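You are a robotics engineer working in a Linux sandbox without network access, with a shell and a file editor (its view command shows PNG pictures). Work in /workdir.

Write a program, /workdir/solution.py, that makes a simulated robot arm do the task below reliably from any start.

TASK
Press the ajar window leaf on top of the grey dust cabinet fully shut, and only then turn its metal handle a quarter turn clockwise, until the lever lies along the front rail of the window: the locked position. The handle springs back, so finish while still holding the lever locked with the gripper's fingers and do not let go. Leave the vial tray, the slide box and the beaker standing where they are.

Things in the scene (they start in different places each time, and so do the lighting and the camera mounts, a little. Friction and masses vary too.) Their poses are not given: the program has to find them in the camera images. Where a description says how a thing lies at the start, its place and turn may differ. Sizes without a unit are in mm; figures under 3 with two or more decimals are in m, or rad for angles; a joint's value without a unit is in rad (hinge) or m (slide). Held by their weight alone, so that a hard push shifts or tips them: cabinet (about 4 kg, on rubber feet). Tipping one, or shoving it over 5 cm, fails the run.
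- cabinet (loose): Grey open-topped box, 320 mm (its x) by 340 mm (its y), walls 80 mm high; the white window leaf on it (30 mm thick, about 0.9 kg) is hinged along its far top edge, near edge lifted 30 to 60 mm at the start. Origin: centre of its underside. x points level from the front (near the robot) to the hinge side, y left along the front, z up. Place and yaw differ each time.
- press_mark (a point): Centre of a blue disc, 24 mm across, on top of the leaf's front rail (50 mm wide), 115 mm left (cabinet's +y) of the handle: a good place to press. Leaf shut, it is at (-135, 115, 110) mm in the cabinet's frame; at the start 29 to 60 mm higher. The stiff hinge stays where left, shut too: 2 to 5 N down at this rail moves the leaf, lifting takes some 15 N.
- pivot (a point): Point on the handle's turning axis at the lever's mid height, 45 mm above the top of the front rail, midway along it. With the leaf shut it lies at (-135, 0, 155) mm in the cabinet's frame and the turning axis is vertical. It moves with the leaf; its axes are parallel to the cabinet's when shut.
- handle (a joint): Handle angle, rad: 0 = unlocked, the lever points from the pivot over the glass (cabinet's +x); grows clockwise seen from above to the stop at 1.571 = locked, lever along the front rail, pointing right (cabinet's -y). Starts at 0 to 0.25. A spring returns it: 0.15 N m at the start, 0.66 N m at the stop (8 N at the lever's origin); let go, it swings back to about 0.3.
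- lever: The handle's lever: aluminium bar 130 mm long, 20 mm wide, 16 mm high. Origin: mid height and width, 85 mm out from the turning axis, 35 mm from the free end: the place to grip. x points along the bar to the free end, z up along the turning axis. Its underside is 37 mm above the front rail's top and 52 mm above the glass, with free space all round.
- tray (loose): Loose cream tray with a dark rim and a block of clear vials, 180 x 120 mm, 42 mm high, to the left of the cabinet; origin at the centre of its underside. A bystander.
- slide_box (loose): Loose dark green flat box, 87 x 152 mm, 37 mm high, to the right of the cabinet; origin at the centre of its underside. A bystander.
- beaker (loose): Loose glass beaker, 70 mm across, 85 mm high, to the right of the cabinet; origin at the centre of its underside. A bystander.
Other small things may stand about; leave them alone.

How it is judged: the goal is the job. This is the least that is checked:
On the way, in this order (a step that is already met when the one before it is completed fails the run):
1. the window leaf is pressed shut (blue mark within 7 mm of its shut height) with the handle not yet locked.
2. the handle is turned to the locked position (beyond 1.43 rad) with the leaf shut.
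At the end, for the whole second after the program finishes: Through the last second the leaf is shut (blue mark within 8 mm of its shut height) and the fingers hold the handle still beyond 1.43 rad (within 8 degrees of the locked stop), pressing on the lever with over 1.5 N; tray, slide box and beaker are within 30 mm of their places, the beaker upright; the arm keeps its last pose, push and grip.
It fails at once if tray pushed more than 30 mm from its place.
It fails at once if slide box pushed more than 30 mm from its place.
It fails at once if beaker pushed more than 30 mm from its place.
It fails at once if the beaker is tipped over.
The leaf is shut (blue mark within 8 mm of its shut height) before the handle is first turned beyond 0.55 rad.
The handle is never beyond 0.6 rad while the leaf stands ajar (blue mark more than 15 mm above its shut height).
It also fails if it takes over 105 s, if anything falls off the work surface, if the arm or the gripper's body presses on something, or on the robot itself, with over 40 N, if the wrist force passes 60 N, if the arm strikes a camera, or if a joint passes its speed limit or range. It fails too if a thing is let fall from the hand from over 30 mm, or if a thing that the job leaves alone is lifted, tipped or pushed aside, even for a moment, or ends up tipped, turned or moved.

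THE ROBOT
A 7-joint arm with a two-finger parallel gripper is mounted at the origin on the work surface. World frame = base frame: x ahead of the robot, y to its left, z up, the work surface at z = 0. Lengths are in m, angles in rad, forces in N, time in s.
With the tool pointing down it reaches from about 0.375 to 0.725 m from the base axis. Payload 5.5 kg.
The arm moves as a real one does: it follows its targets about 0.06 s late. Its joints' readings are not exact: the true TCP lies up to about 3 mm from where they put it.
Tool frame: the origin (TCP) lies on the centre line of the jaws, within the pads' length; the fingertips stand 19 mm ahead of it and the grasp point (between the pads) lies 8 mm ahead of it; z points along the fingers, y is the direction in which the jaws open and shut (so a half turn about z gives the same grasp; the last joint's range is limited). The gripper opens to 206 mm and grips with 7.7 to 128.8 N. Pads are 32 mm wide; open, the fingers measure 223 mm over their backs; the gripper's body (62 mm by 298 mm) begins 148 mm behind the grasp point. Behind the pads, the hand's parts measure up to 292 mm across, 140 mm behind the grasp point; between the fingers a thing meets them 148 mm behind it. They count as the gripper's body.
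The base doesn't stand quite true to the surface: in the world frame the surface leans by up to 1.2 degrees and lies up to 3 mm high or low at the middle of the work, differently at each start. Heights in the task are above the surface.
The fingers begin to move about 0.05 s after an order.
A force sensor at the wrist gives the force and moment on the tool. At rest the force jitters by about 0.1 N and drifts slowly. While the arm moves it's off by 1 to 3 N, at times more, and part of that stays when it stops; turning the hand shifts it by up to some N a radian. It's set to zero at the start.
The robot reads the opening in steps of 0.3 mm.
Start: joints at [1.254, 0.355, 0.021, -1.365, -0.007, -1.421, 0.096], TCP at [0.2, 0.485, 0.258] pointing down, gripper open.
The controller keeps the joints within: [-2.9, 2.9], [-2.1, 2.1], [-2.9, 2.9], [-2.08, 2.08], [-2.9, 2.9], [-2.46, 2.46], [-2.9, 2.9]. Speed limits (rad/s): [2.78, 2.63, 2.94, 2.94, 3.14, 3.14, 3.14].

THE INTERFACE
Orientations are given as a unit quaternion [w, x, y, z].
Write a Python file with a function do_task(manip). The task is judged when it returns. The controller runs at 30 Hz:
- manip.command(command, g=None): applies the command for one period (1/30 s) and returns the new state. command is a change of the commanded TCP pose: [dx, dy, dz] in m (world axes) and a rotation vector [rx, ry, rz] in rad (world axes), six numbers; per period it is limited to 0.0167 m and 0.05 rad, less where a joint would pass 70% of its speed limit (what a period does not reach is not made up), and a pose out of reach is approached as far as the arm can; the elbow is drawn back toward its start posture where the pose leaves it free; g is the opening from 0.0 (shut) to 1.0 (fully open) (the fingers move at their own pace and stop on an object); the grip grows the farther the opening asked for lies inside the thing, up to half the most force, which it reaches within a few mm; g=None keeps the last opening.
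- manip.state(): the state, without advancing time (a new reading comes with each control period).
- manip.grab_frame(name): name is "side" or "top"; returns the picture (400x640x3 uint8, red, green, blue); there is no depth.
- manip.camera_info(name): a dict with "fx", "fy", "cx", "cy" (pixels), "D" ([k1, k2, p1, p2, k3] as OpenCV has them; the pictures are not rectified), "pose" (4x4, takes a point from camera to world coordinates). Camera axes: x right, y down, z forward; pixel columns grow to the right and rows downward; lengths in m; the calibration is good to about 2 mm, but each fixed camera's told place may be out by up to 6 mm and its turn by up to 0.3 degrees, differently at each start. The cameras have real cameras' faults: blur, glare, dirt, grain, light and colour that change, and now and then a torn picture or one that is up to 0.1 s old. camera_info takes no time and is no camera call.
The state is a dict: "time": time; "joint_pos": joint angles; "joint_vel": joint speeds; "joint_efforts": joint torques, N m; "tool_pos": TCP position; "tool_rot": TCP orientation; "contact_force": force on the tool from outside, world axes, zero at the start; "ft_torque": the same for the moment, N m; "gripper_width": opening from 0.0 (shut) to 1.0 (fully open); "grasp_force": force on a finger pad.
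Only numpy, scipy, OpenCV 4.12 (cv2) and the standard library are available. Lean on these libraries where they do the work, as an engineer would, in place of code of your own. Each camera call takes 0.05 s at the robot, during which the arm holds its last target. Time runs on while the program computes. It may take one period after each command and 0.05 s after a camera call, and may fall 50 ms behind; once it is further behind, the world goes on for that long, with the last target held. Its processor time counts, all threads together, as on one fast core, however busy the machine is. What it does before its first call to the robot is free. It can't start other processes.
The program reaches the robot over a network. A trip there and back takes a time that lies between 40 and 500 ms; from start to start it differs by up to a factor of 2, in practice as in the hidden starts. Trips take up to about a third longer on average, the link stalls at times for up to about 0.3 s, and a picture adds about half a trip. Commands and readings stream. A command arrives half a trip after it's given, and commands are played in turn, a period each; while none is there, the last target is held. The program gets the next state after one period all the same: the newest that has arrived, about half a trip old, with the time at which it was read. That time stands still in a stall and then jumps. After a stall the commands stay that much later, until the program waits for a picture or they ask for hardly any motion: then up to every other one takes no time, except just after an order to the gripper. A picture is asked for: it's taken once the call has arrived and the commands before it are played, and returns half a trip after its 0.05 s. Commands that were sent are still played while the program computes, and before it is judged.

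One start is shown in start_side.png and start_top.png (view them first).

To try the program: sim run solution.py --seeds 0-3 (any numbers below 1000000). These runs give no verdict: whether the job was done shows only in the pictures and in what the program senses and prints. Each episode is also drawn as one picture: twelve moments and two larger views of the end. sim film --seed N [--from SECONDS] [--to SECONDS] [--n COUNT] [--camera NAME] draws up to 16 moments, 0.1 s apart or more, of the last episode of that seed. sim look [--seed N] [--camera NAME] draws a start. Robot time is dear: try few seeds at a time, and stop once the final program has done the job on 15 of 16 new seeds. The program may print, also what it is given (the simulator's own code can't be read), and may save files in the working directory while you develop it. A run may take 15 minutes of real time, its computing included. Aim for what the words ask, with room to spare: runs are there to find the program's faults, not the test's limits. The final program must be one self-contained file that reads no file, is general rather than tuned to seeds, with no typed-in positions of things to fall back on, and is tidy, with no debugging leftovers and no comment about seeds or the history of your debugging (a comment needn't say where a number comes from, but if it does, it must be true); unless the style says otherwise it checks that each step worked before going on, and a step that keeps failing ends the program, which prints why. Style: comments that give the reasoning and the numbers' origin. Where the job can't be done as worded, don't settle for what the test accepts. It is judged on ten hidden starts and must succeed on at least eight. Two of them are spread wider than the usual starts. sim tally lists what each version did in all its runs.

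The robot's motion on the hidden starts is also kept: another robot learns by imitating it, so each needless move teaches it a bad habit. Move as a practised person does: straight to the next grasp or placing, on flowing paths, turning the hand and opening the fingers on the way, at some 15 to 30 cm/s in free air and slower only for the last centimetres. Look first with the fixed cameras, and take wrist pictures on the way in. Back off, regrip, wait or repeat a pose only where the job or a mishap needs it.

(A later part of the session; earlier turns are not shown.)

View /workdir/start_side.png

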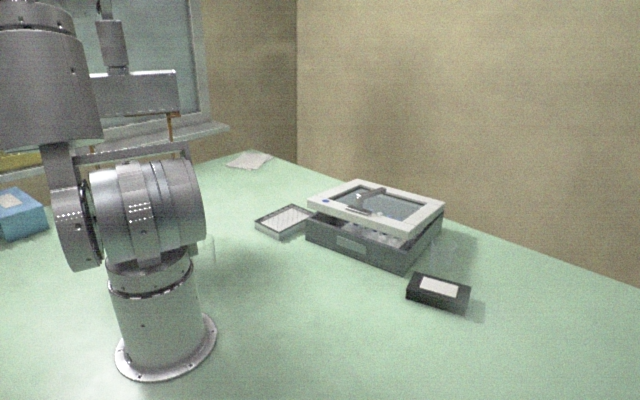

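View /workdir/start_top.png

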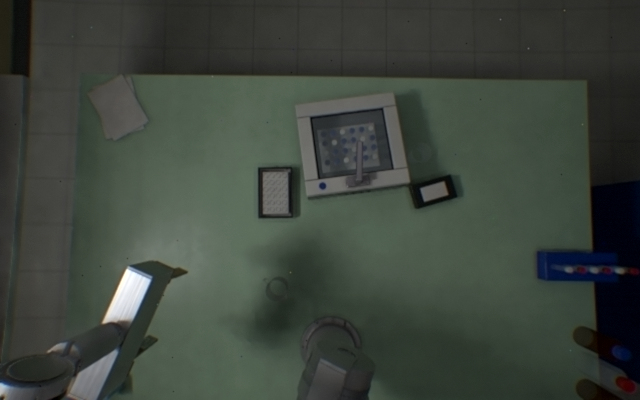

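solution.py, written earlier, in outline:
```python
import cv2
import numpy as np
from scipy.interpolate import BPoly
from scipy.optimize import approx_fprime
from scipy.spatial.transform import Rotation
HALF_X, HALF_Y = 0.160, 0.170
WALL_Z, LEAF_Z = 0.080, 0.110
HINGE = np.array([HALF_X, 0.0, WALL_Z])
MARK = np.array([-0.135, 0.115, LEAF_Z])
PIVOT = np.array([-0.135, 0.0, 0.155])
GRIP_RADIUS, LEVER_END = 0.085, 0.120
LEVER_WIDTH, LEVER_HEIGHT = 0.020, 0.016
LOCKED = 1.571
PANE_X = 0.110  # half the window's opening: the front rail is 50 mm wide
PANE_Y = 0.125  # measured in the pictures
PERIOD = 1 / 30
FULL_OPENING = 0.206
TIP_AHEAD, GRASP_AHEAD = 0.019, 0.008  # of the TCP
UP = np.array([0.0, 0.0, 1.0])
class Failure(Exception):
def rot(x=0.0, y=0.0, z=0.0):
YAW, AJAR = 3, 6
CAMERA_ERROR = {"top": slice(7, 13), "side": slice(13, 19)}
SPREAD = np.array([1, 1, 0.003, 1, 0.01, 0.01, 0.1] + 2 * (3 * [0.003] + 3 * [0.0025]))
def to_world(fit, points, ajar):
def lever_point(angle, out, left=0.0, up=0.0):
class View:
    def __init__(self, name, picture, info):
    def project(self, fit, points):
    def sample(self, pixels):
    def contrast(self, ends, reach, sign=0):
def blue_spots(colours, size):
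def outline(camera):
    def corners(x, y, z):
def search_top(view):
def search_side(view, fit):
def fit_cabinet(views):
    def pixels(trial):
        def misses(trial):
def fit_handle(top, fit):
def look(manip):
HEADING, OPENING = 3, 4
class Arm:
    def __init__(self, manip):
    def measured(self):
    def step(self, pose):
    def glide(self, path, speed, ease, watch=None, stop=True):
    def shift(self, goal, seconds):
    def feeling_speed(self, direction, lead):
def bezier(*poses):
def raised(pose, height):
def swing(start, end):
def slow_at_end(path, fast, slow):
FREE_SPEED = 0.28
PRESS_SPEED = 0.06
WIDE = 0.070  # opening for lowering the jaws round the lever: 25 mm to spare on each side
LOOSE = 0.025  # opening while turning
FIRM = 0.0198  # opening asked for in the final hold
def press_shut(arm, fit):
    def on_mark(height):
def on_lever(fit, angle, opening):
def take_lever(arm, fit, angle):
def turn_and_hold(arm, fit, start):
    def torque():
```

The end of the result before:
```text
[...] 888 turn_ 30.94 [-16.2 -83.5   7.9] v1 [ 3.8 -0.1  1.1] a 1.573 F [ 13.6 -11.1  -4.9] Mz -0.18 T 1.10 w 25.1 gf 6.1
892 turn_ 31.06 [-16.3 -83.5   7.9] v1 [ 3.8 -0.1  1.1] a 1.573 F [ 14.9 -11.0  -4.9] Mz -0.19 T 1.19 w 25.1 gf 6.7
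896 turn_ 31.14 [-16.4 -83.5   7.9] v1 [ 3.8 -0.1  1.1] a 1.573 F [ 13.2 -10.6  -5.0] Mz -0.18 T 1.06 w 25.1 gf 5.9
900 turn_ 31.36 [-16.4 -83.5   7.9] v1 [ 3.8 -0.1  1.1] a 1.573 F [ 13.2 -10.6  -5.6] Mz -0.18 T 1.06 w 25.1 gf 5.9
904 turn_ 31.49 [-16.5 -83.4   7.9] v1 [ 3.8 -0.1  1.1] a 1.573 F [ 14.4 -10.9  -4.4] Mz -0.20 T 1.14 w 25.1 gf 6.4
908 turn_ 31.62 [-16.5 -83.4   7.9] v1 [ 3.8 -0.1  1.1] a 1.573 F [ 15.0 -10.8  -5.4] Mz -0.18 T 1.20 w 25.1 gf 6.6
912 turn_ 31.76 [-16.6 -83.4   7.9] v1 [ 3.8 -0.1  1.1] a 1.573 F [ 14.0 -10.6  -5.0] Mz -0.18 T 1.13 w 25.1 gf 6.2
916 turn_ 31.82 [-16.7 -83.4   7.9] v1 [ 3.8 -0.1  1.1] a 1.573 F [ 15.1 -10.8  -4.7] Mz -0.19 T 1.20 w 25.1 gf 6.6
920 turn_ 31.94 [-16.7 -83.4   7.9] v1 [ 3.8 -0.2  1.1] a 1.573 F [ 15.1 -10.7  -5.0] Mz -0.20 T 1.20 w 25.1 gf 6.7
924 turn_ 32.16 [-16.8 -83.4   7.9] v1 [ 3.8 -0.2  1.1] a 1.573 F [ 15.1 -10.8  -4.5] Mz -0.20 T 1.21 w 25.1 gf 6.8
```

```bash
cd /workdir; python3 -c "import matplotlib; print(matplotlib.__version__)"; cat > pl2.py <<'E'
import pickle,sys,numpy as np
from solution import *
np.set_printoptions(linewidth=200,suppress=True,precision=1,floatmode='fixed')
for f in sys.argv[1:]:
    D=pickle.load(open(f,'rb')); fit=D['fit']; p=np.array(D['s0']['tool_pos']); print(f)
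    piv=to_world(fit,PIVOT,0); C=rot(z=fit[3]); last=5
    for i,(ph,c,g,s) in enumerate(D['log']):
        p=p+c[:3]; m=(s['tool_pos']-piv)@C*1e3
        if ph.startswith('turn') and m[0]<last-1:
            last=m[0]; print(' %.2f'%s['time'],m,'lead',(s['tool_pos']-p)@C*1e3,'F',s['contact_force']@C,'Mz %.2f'%s['ft_torque'][2],'w %.1f gf %.1f'%(s['gripper_width']*206,s['grasp_force']))
E
python3 pl2.py logs/r_*; sim tally; sim film --seed 0 --from 19 --to 32 --n 4 --camera top
```

```text
logs/r_556_-143.pkl
 14.60 [  3.9 -85.8   8.8] lead [ 2.8 -0.7  1.0] F [  8.9 -14.8  -0.9] Mz -0.08 w 25.1 gf 3.4
 15.24 [  2.7 -85.9   8.8] lead [ 3.0 -0.8  1.0] F [  9.3 -15.3  -1.3] Mz -0.07 w 25.1 gf 3.5
 15.93 [  1.5 -85.9   8.8] lead [ 3.1 -0.9  1.0] F [  9.2 -15.8  -2.0] Mz -0.07 w 25.1 gf 3.5
 16.53 [  0.4 -86.0   8.8] lead [ 3.1 -0.9  1.0] F [  8.9 -16.3  -1.7] Mz -0.08 w 25.1 gf 3.6
 17.13 [ -0.6 -86.0   8.8] lead [ 3.3 -1.0  1.0] F [  9.2 -17.0  -2.0] Mz -0.08 w 25.1 gf 3.6
 17.71 [ -1.6 -86.2   8.9] lead [ 3.4 -1.2  1.0] F [  9.2 -18.3  -2.9] Mz -0.10 w 25.1 gf 3.7
 17.99 [ -2.6 -86.2   8.9] lead [ 3.0 -1.4  1.0] F [  9.3 -18.5  -2.8] Mz -0.10 w 25.1 gf 3.7
 18.70 [ -4.0 -86.2   8.9] lead [ 2.8 -1.4  1.1] F [  9.5 -18.2  -2.5] Mz -0.09 w 25.1 gf 3.8
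 19.35 [ -5.1 -86.1   8.9] lead [ 3.1 -1.5  1.1] F [  9.3 -19.0  -2.4] Mz -0.12 w 25.1 gf 3.9
 20.01 [ -6.1 -86.1   9.0] lead [ 3.2 -1.6  1.1] F [  9.4 -19.0  -2.6] Mz -0.13 w 25.1 gf 4.0
 20.67 [ -7.2 -85.5   9.0] lead [ 3.2 -1.1  1.1] F [ 11.4 -17.4  -3.4] Mz -0.11 w 25.1 gf 4.9
 21.95 [ -8.2 -84.9   9.0] lead [ 3.4 -0.7  1.1] F [ 12.3 -15.2  -3.9] Mz -0.12 w 25.1 gf 5.5
 23.73 [ -9.2 -84.4   9.0] lead [ 3.4 -0.3  1.1] F [ 12.3 -14.4  -4.6] Mz -0.14 w 25.1 gf 5.5
 26.50 [-10.2 -84.0   9.0] lead [ 3.8 -0.1  1.1] F [ 13.9 -13.7  -4.3] Mz -0.18 w 25.1 gf 6.2
 28.39 [-11.3 -83.8   9.0] lead [ 3.7 -0.0  1.1] F [ 14.9 -11.6  -5.0] Mz -0.18 w 25.1 gf 6.8
 30.53 [-12.3 -83.6   9.0] lead [ 3.7 -0.1  1.1] F [ 13.3 -10.6  -4.9] Mz -0.18 w 25.1 gf 5.8
logs/r_577_29.pkl
 15.17 [  3.5 -86.1   5.7] lead [ 2.3 -1.1  1.1] F [ 5.8 -4.7 -1.2] Mz 0.05 w 25.1 gf 3.4
 15.99 [  2.4 -86.1   5.7] lead [ 3.0 -1.1  1.1] F [ 6.1 -5.4 -2.4] Mz 0.04 w 25.1 gf 3.4
 16.74 [  1.4 -86.1   5.7] lead [ 3.3 -1.2  1.0] F [ 6.1 -5.9 -2.5] Mz 0.03 w 25.1 gf 3.4
 16.94 [  0.3 -86.2   5.7] lead [ 2.9 -1.2  1.0] F [ 5.5 -5.3 -2.7] Mz 0.03 w 25.1 gf 3.5
 17.73 [ -0.9 -86.3   5.7] lead [ 2.9 -1.3  1.0] F [ 6.4 -6.5 -3.0] Mz 0.02 w 25.1 gf 3.5
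 18.48 [ -2.0 -86.4   5.6] lead [ 3.2 -1.5  1.0] F [ 6.6 -7.3 -3.8] Mz 0.01 w 25.1 gf 3.6
 18.99 [ -3.0 -86.4   5.7] lead [ 3.4 -1.6  1.0] F [ 6.6 -7.8 -3.8] Mz 0.01 w 25.1 gf 3.6
 19.43 [ -4.1 -86.5   5.6] lead [ 3.0 -1.8  1.0] F [ 6.1 -8.6 -3.8] Mz -0.01 w 25.1 gf 3.7
 20.17 [ -5.1 -86.5   5.7] lead [ 3.2 -1.9  1.1] F [ 6.7 -9.1 -4.2] Mz -0.01 w 25.1 gf 4.2
 21.02 [ -6.2 -85.7   5.6] lead [ 3.1 -1.2  1.0] F [ 8.2 -6.2 -5.6] Mz 0.02 w 25.1 gf 4.8
 21.95 [ -7.2 -85.2   5.6] lead [ 3.2 -0.8  1.0] F [ 9.1 -5.0 -5.5] Mz 0.01 w 25.1 gf 5.2
 23.19 [ -8.3 -84.8   5.6] lead [ 3.4 -0.6  1.0] F [ 9.7 -3.6 -6.3] Mz -0.02 w 25.1 gf 5.4
 24.68 [ -9.3 -84.5   5.6] lead [ 3.4 -0.4  1.0] F [ 9.8 -2.9 -6.9] Mz -0.03 w 25.1 gf 5.3
 26.13 [-10.3 -84.2   5.5] lead [ 3.4 -0.3  1.0] F [10.2 -2.7 -6.4] Mz -0.08 w 25.1 gf 5.7
 27.32 [-11.3 -84.0   5.5] lead [ 3.5 -0.3  1.0] F [ 9.9 -1.6 -6.1] Mz -0.08 w 25.1 gf 5.5
 29.06 [-12.3 -83.9   5.5] lead [ 3.4 -0.4  1.0] F [11.8 -0.9 -7.6] Mz -0.10 w 25.1 gf 6.5
 30.97 [-13.4 -83.8   5.5] lead [ 3.4 -0.5  1.0] F [10.7 -0.8 -6.4] Mz -0.09 w 25.1 gf 5.9
logs/r_605_-41.pkl
 15.41 [  3.8 -85.7   4.7] lead [ 2.8 -0.7  1.0] F [ 4.9 -3.2 -0.6] Mz 0.04 w 25.1 gf 3.5
 16.18 [  2.7 -85.8   4.7] lead [ 3.0 -0.8  1.0] F [ 4.8 -3.7 -1.3] Mz 0.03 w 25.1 gf 3.6
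 16.94 [  1.5 -85.9   4.7] lead [ 2.9 -0.9  1.0] F [ 5.2 -4.4 -1.3] Mz 0.03 w 25.1 gf 3.6
 17.70 [  0.4 -86.0   4.7] lead [ 3.2 -1.0  1.0] F [ 5.4 -5.1 -2.3] Mz 0.02 w 25.1 gf 3.7
 18.32 [ -0.7 -86.1   4.7] lead [ 3.5 -1.2  1.0] F [ 5.6 -5.4 -2.2] Mz 0.03 w 25.1 gf 3.7
 18.62 [ -1.7 -86.3   4.7] lead [ 3.0 -1.4  1.0] F [ 5.2 -6.7 -2.3] Mz 0.00 w 25.1 gf 3.8
 19.38 [ -2.9 -86.3   4.7] lead [ 3.0 -1.4  1.0] F [ 5.5 -6.1 -2.2] Mz 0.02 w 25.1 gf 3.8
 20.17 [ -4.1 -86.2   4.8] lead [ 3.1 -1.4  1.1] F [ 5.4 -6.9 -1.8] Mz 0.01 w 25.1 gf 3.9
 20.96 [ -5.1 -86.2   4.8] lead [ 3.3 -1.5  1.1] F [ 5.8 -7.0 -1.7] Mz -0.00 w 25.1 gf 3.9
 21.51 [ -6.1 -86.1   4.8] lead [ 3.5 -1.6  1.1] F [ 5.4 -7.3 -1.9] Mz -0.01 w 25.1 gf 4.0
 21.91 [ -7.2 -86.0   4.8] lead [ 3.2 -1.6  1.1] F [ 5.5 -7.5 -1.6] Mz -0.01 w 25.1 gf 4.0
 22.56 [ -8.3 -85.9   4.8] lead [ 3.3 -1.7  1.1] F [ 5.7 -7.8 -1.5] Mz -0.02 w 25.1 gf 4.1
 23.28 [ -9.3 -85.4   4.8] lead [ 3.3 -1.2  1.1] F [ 6.9 -4.8 -2.1] Mz -0.00 w 25.1 gf 4.9
 24.43 [-10.4 -84.7   4.8] lead [ 3.4 -0.7  1.1] F [ 8.0 -3.4 -2.6] Mz -0.03 w 25.1 gf 5.4
 25.28 [-11.4 -84.2   4.8] lead [ 3.3 -0.4  1.1] F [ 8.5 -1.7 -3.4] Mz -0.06 w 25.1 gf 5.6
 27.22 [-12.4 -83.9   4.8] lead [ 3.5 -0.4  1.1] F [10.2 -0.5 -4.4] Mz -0.07 w 25.1 gf 6.4
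logs/r_717_60.pkl
 14.44 [  3.9 -85.8   6.3] lead [ 3.1 -0.8 -0.3] F [ 2.1  2.6 -1.3] Mz -0.05 w 25.1 gf 3.5
 14.56 [  2.7 -86.0   6.3] lead [ 2.8 -0.9 -0.3] F [ 2.2  2.6 -0.8] Mz -0.06 w 25.1 gf 3.5
 15.22 [  1.5 -86.0   6.3] lead [ 3.0 -1.0 -0.3] F [ 2.4  2.0 -1.0] Mz -0.06 w 25.1 gf 3.5
 15.84 [  0.4 -86.0   6.4] lead [ 3.4 -1.1 -0.3] F [ 2.4  1.5 -1.3] Mz -0.07 w 25.1 gf 3.6
 16.05 [ -0.6 -86.1   6.4] lead [ 2.9 -1.1 -0.3] F [ 2.4  1.6 -1.2] Mz -0.08 w 25.1 gf 3.6
 16.66 [ -1.7 -86.2   6.4] lead [ 3.2 -1.3 -0.3] F [ 2.7  0.7 -1.4] Mz -0.07 w 25.1 gf 3.7
 16.82 [ -2.8 -86.4   6.4] lead [ 2.9 -1.5 -0.3] F [ 2.3  0.1 -1.6] Mz -0.09 w 25.1 gf 3.7
 17.45 [ -3.8 -86.5   6.5] lead [ 3.1 -1.7 -0.3] F [ 2.8 -0.5 -1.7] Mz -0.10 w 25.1 gf 3.8
 17.62 [ -4.8 -86.6   6.5] lead [ 3.0 -1.9 -0.2] F [ 2.7 -1.2 -2.4] Mz -0.12 w 25.1 gf 3.9
 18.23 [ -5.9 -86.7   6.5] lead [ 3.1 -2.1 -0.2] F [ 3.6 -2.3 -3.0] Mz -0.18 w 25.1 gf 4.3
 18.89 [ -7.1 -85.8   6.5] lead [ 3.2 -1.4 -0.3] F [ 4.9  0.5 -2.7] Mz -0.18 w 25.1 gf 5.0
 19.62 [ -8.1 -85.2   6.5] lead [ 3.3 -0.9 -0.3] F [ 5.6  2.0 -3.1] Mz -0.21 w 25.1 gf 5.4
 20.41 [ -9.2 -84.7   6.5] lead [ 3.2 -0.6 -0.3] F [ 6.5  2.9 -3.4] Mz -0.22 w 25.1 gf 5.7
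 21.12 [-10.2 -84.3   6.5] lead [ 3.2 -0.3 -0.3] F [ 6.6  3.4 -3.1] Mz -0.23 w 25.1 gf 5.8
 21.98 [-11.2 -84.0   6.5] lead [ 3.3 -0.2 -0.3] F [ 6.8  3.5 -3.4] Mz -0.26 w 25.1 gf 5.9
 23.19 [-12.3 -83.7   6.5] lead [ 3.4 -0.1 -0.3] F [ 7.3  4.5 -3.4] Mz -0.24 w 25.1 gf 6.1
 24.34 [-13.3 -83.4   6.6] lead [ 3.4 -0.0 -0.3] F [ 7.4  4.6 -3.3] Mz -0.24 w 25.1 gf 6.1
version 1, cap.py: 2 runs, on seeds 0-1; peak wrist force 0 N, highest fall 0 mm, largest shift of a thing to be left alone 0 mm
version 2, cap.py: 14 runs, on seeds 2-15; peak wrist force 0 N, highest fall 0 mm, largest shift of a thing to be left alone 0 mm
version 3, exp.py: 2 runs, on seeds 0-1; peak wrist force 48 N, highest fall 0 mm, largest shift of a thing to be left alone 0 mm
version 4, dev.py: 4 runs, on seeds 0-3; peak wrist force 26 N, highest fall 0 mm, largest shift of a thing to be left alone 0 mm
The program as it stands hasn't run.
picture: /workdir/pics/part_0_0.png
Traceback (most recent call last):
  File "<string>", line 1, in <module>
    import matplotlib; print(matplotlib.__version__)
    ^^^^^^^^^^^^^^^^^
ModuleNotFoundError: No module named 'matplotlib'
```

View /workdir/pics/part_0_0.png

```bash
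cd /workdir; python3 - <<'E'
import cv2,numpy as np
L=[]
for i in range(4):
    im=cv2.imread(f'pics/film_22_{i}.png'); print(im.shape)
    L.append(cv2.resize(im[800:1020,830:1130],None,fx=3,fy=3,interpolation=cv2.INTER_CUBIC))
cv2.imwrite('v.png',np.vstack([np.hstack(L[:2]),np.hstack(L[2:])]))
E
```

View /workdir/v.png

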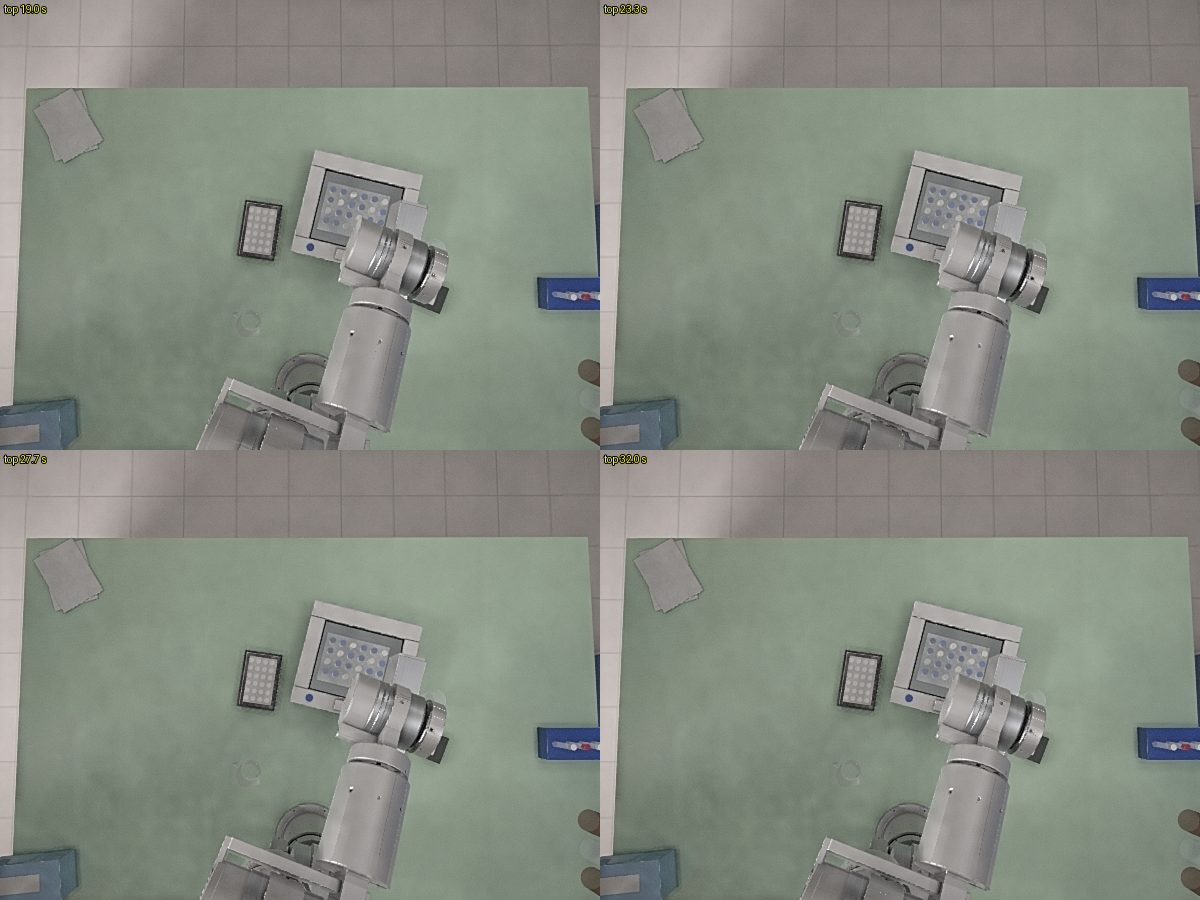

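```text
(1125, 1200, 3)
(1125, 1200, 3)
(1125, 1200, 3)
(1125, 1200, 3)
```

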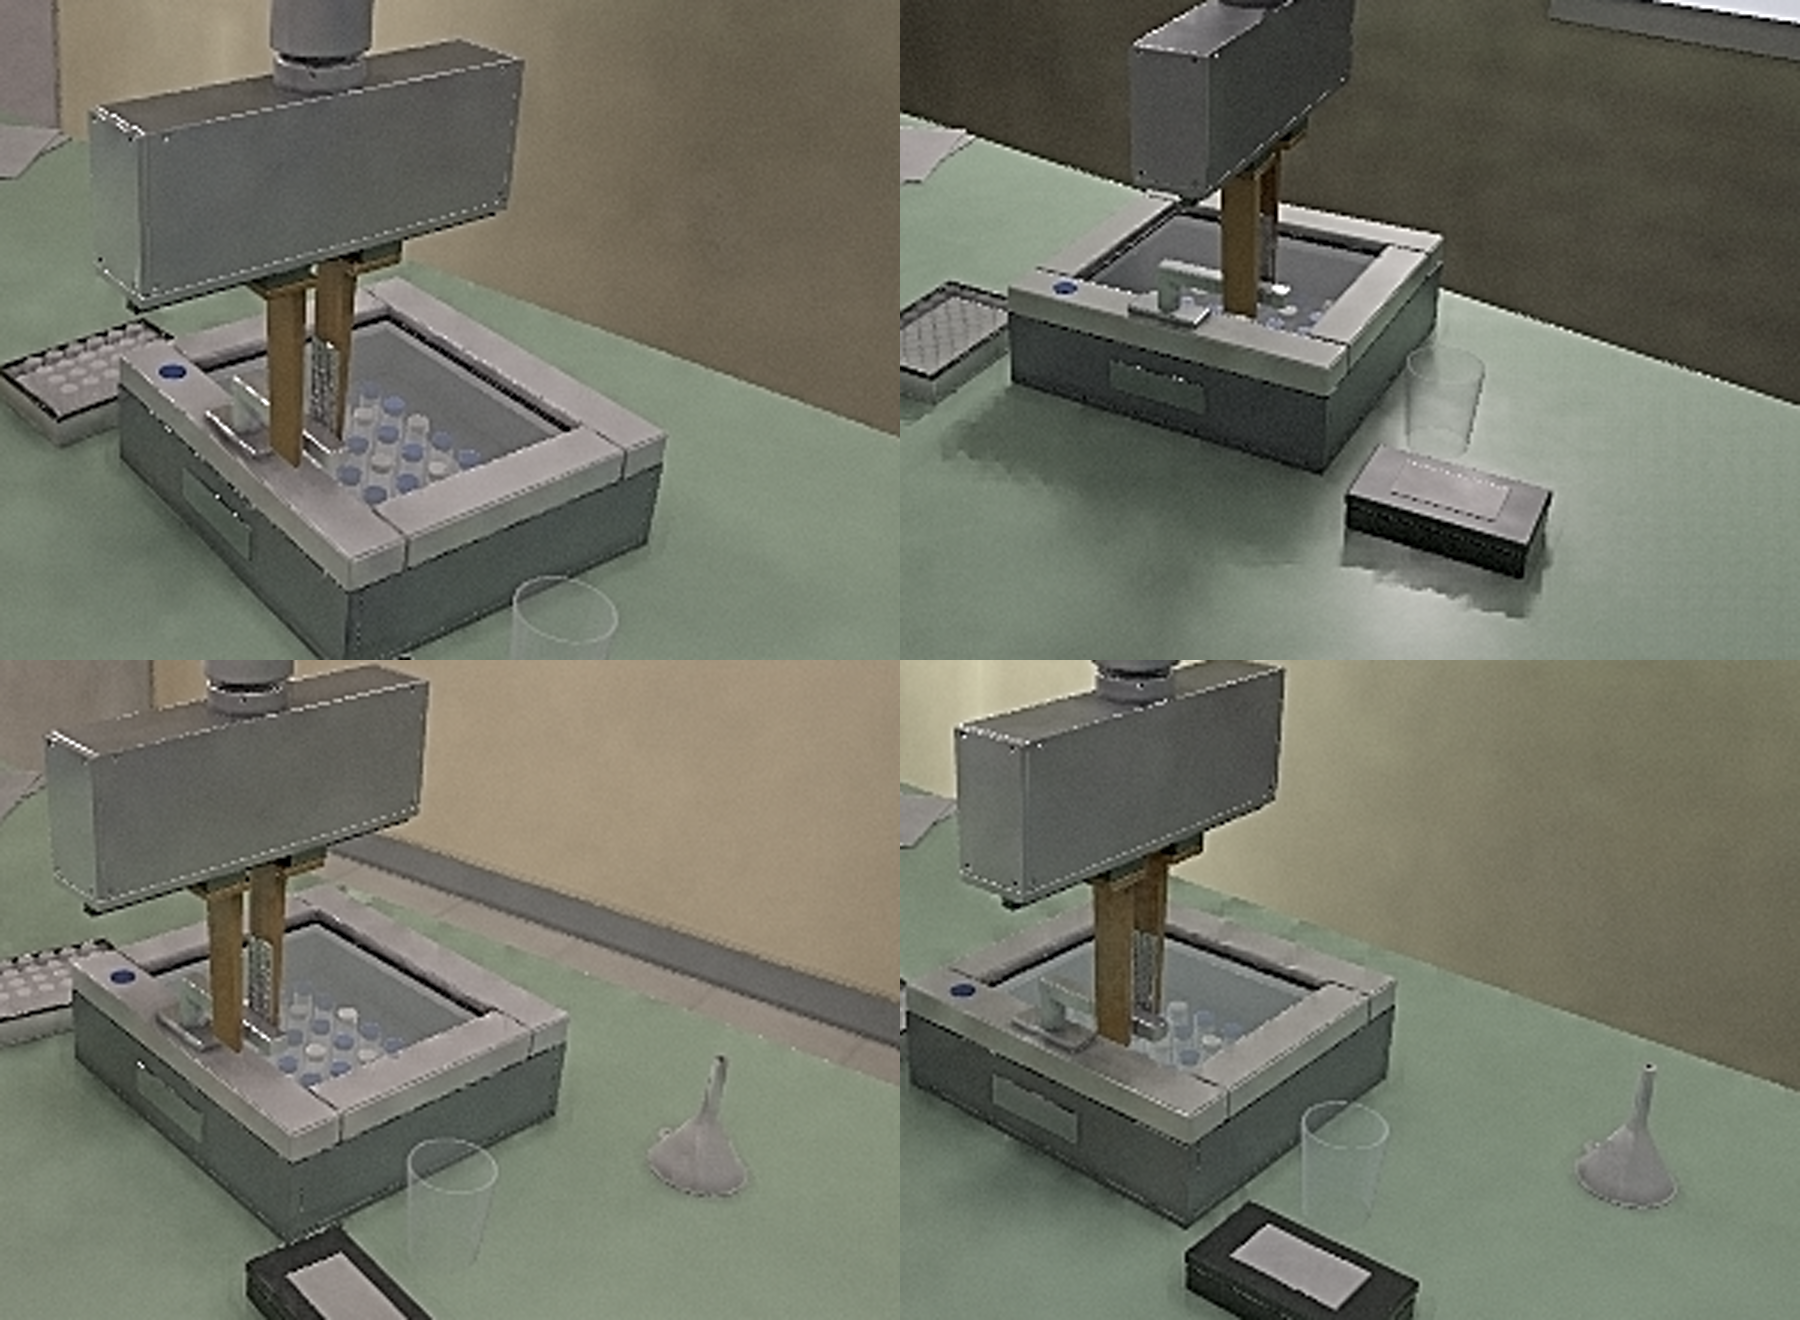

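```bash
cd /workdir; sim film --seed 0 --from 14 --to 32 --n 4 --camera top; sim film --seed 0 --from 1 --to 14 --n 4 --camera side;  sim film --seed 0 --from 14 --to 32 --n 4 --camera side; ls pics; python3 - <<'E'
import cv2,numpy as np,glob
fs=sorted(glob.glob('pics/part_0_*'));print(fs)
im=cv2.imread(fs[1],0).astype(np.float32)
F=[im[r*450:r*450+450,c*600:c*600+600] for r in (0,1) for c in (0,1)]
pts=np.float32([[316,152],[421,176],[310,247],[292,250],[262,204]])
for f in F[1:]:
    p,_,_=cv2.calcOpticalFlowPyrLK(F[0].astype(np.uint8),f.astype(np.uint8),pts,None,winSize=(15,15)); print(((p-pts)*3.5).round(1).tolist())
E
```

```text
picture: /workdir/pics/part_1_0.png
picture: /workdir/pics/part_2_0.png
picture: /workdir/pics/part_3_0.png
film_18_0.png
film_18_1.png
film_22_0.png
film_22_1.png
film_22_2.png
film_22_3.png
look_1.png
part_0_0.png
part_1_0.png
part_2_0.png
part_3_0.png
['pics/part_0_0.png']
Traceback (most recent call last):
  File "<stdin>", line 3, in <module>
IndexError: list index out of range
```

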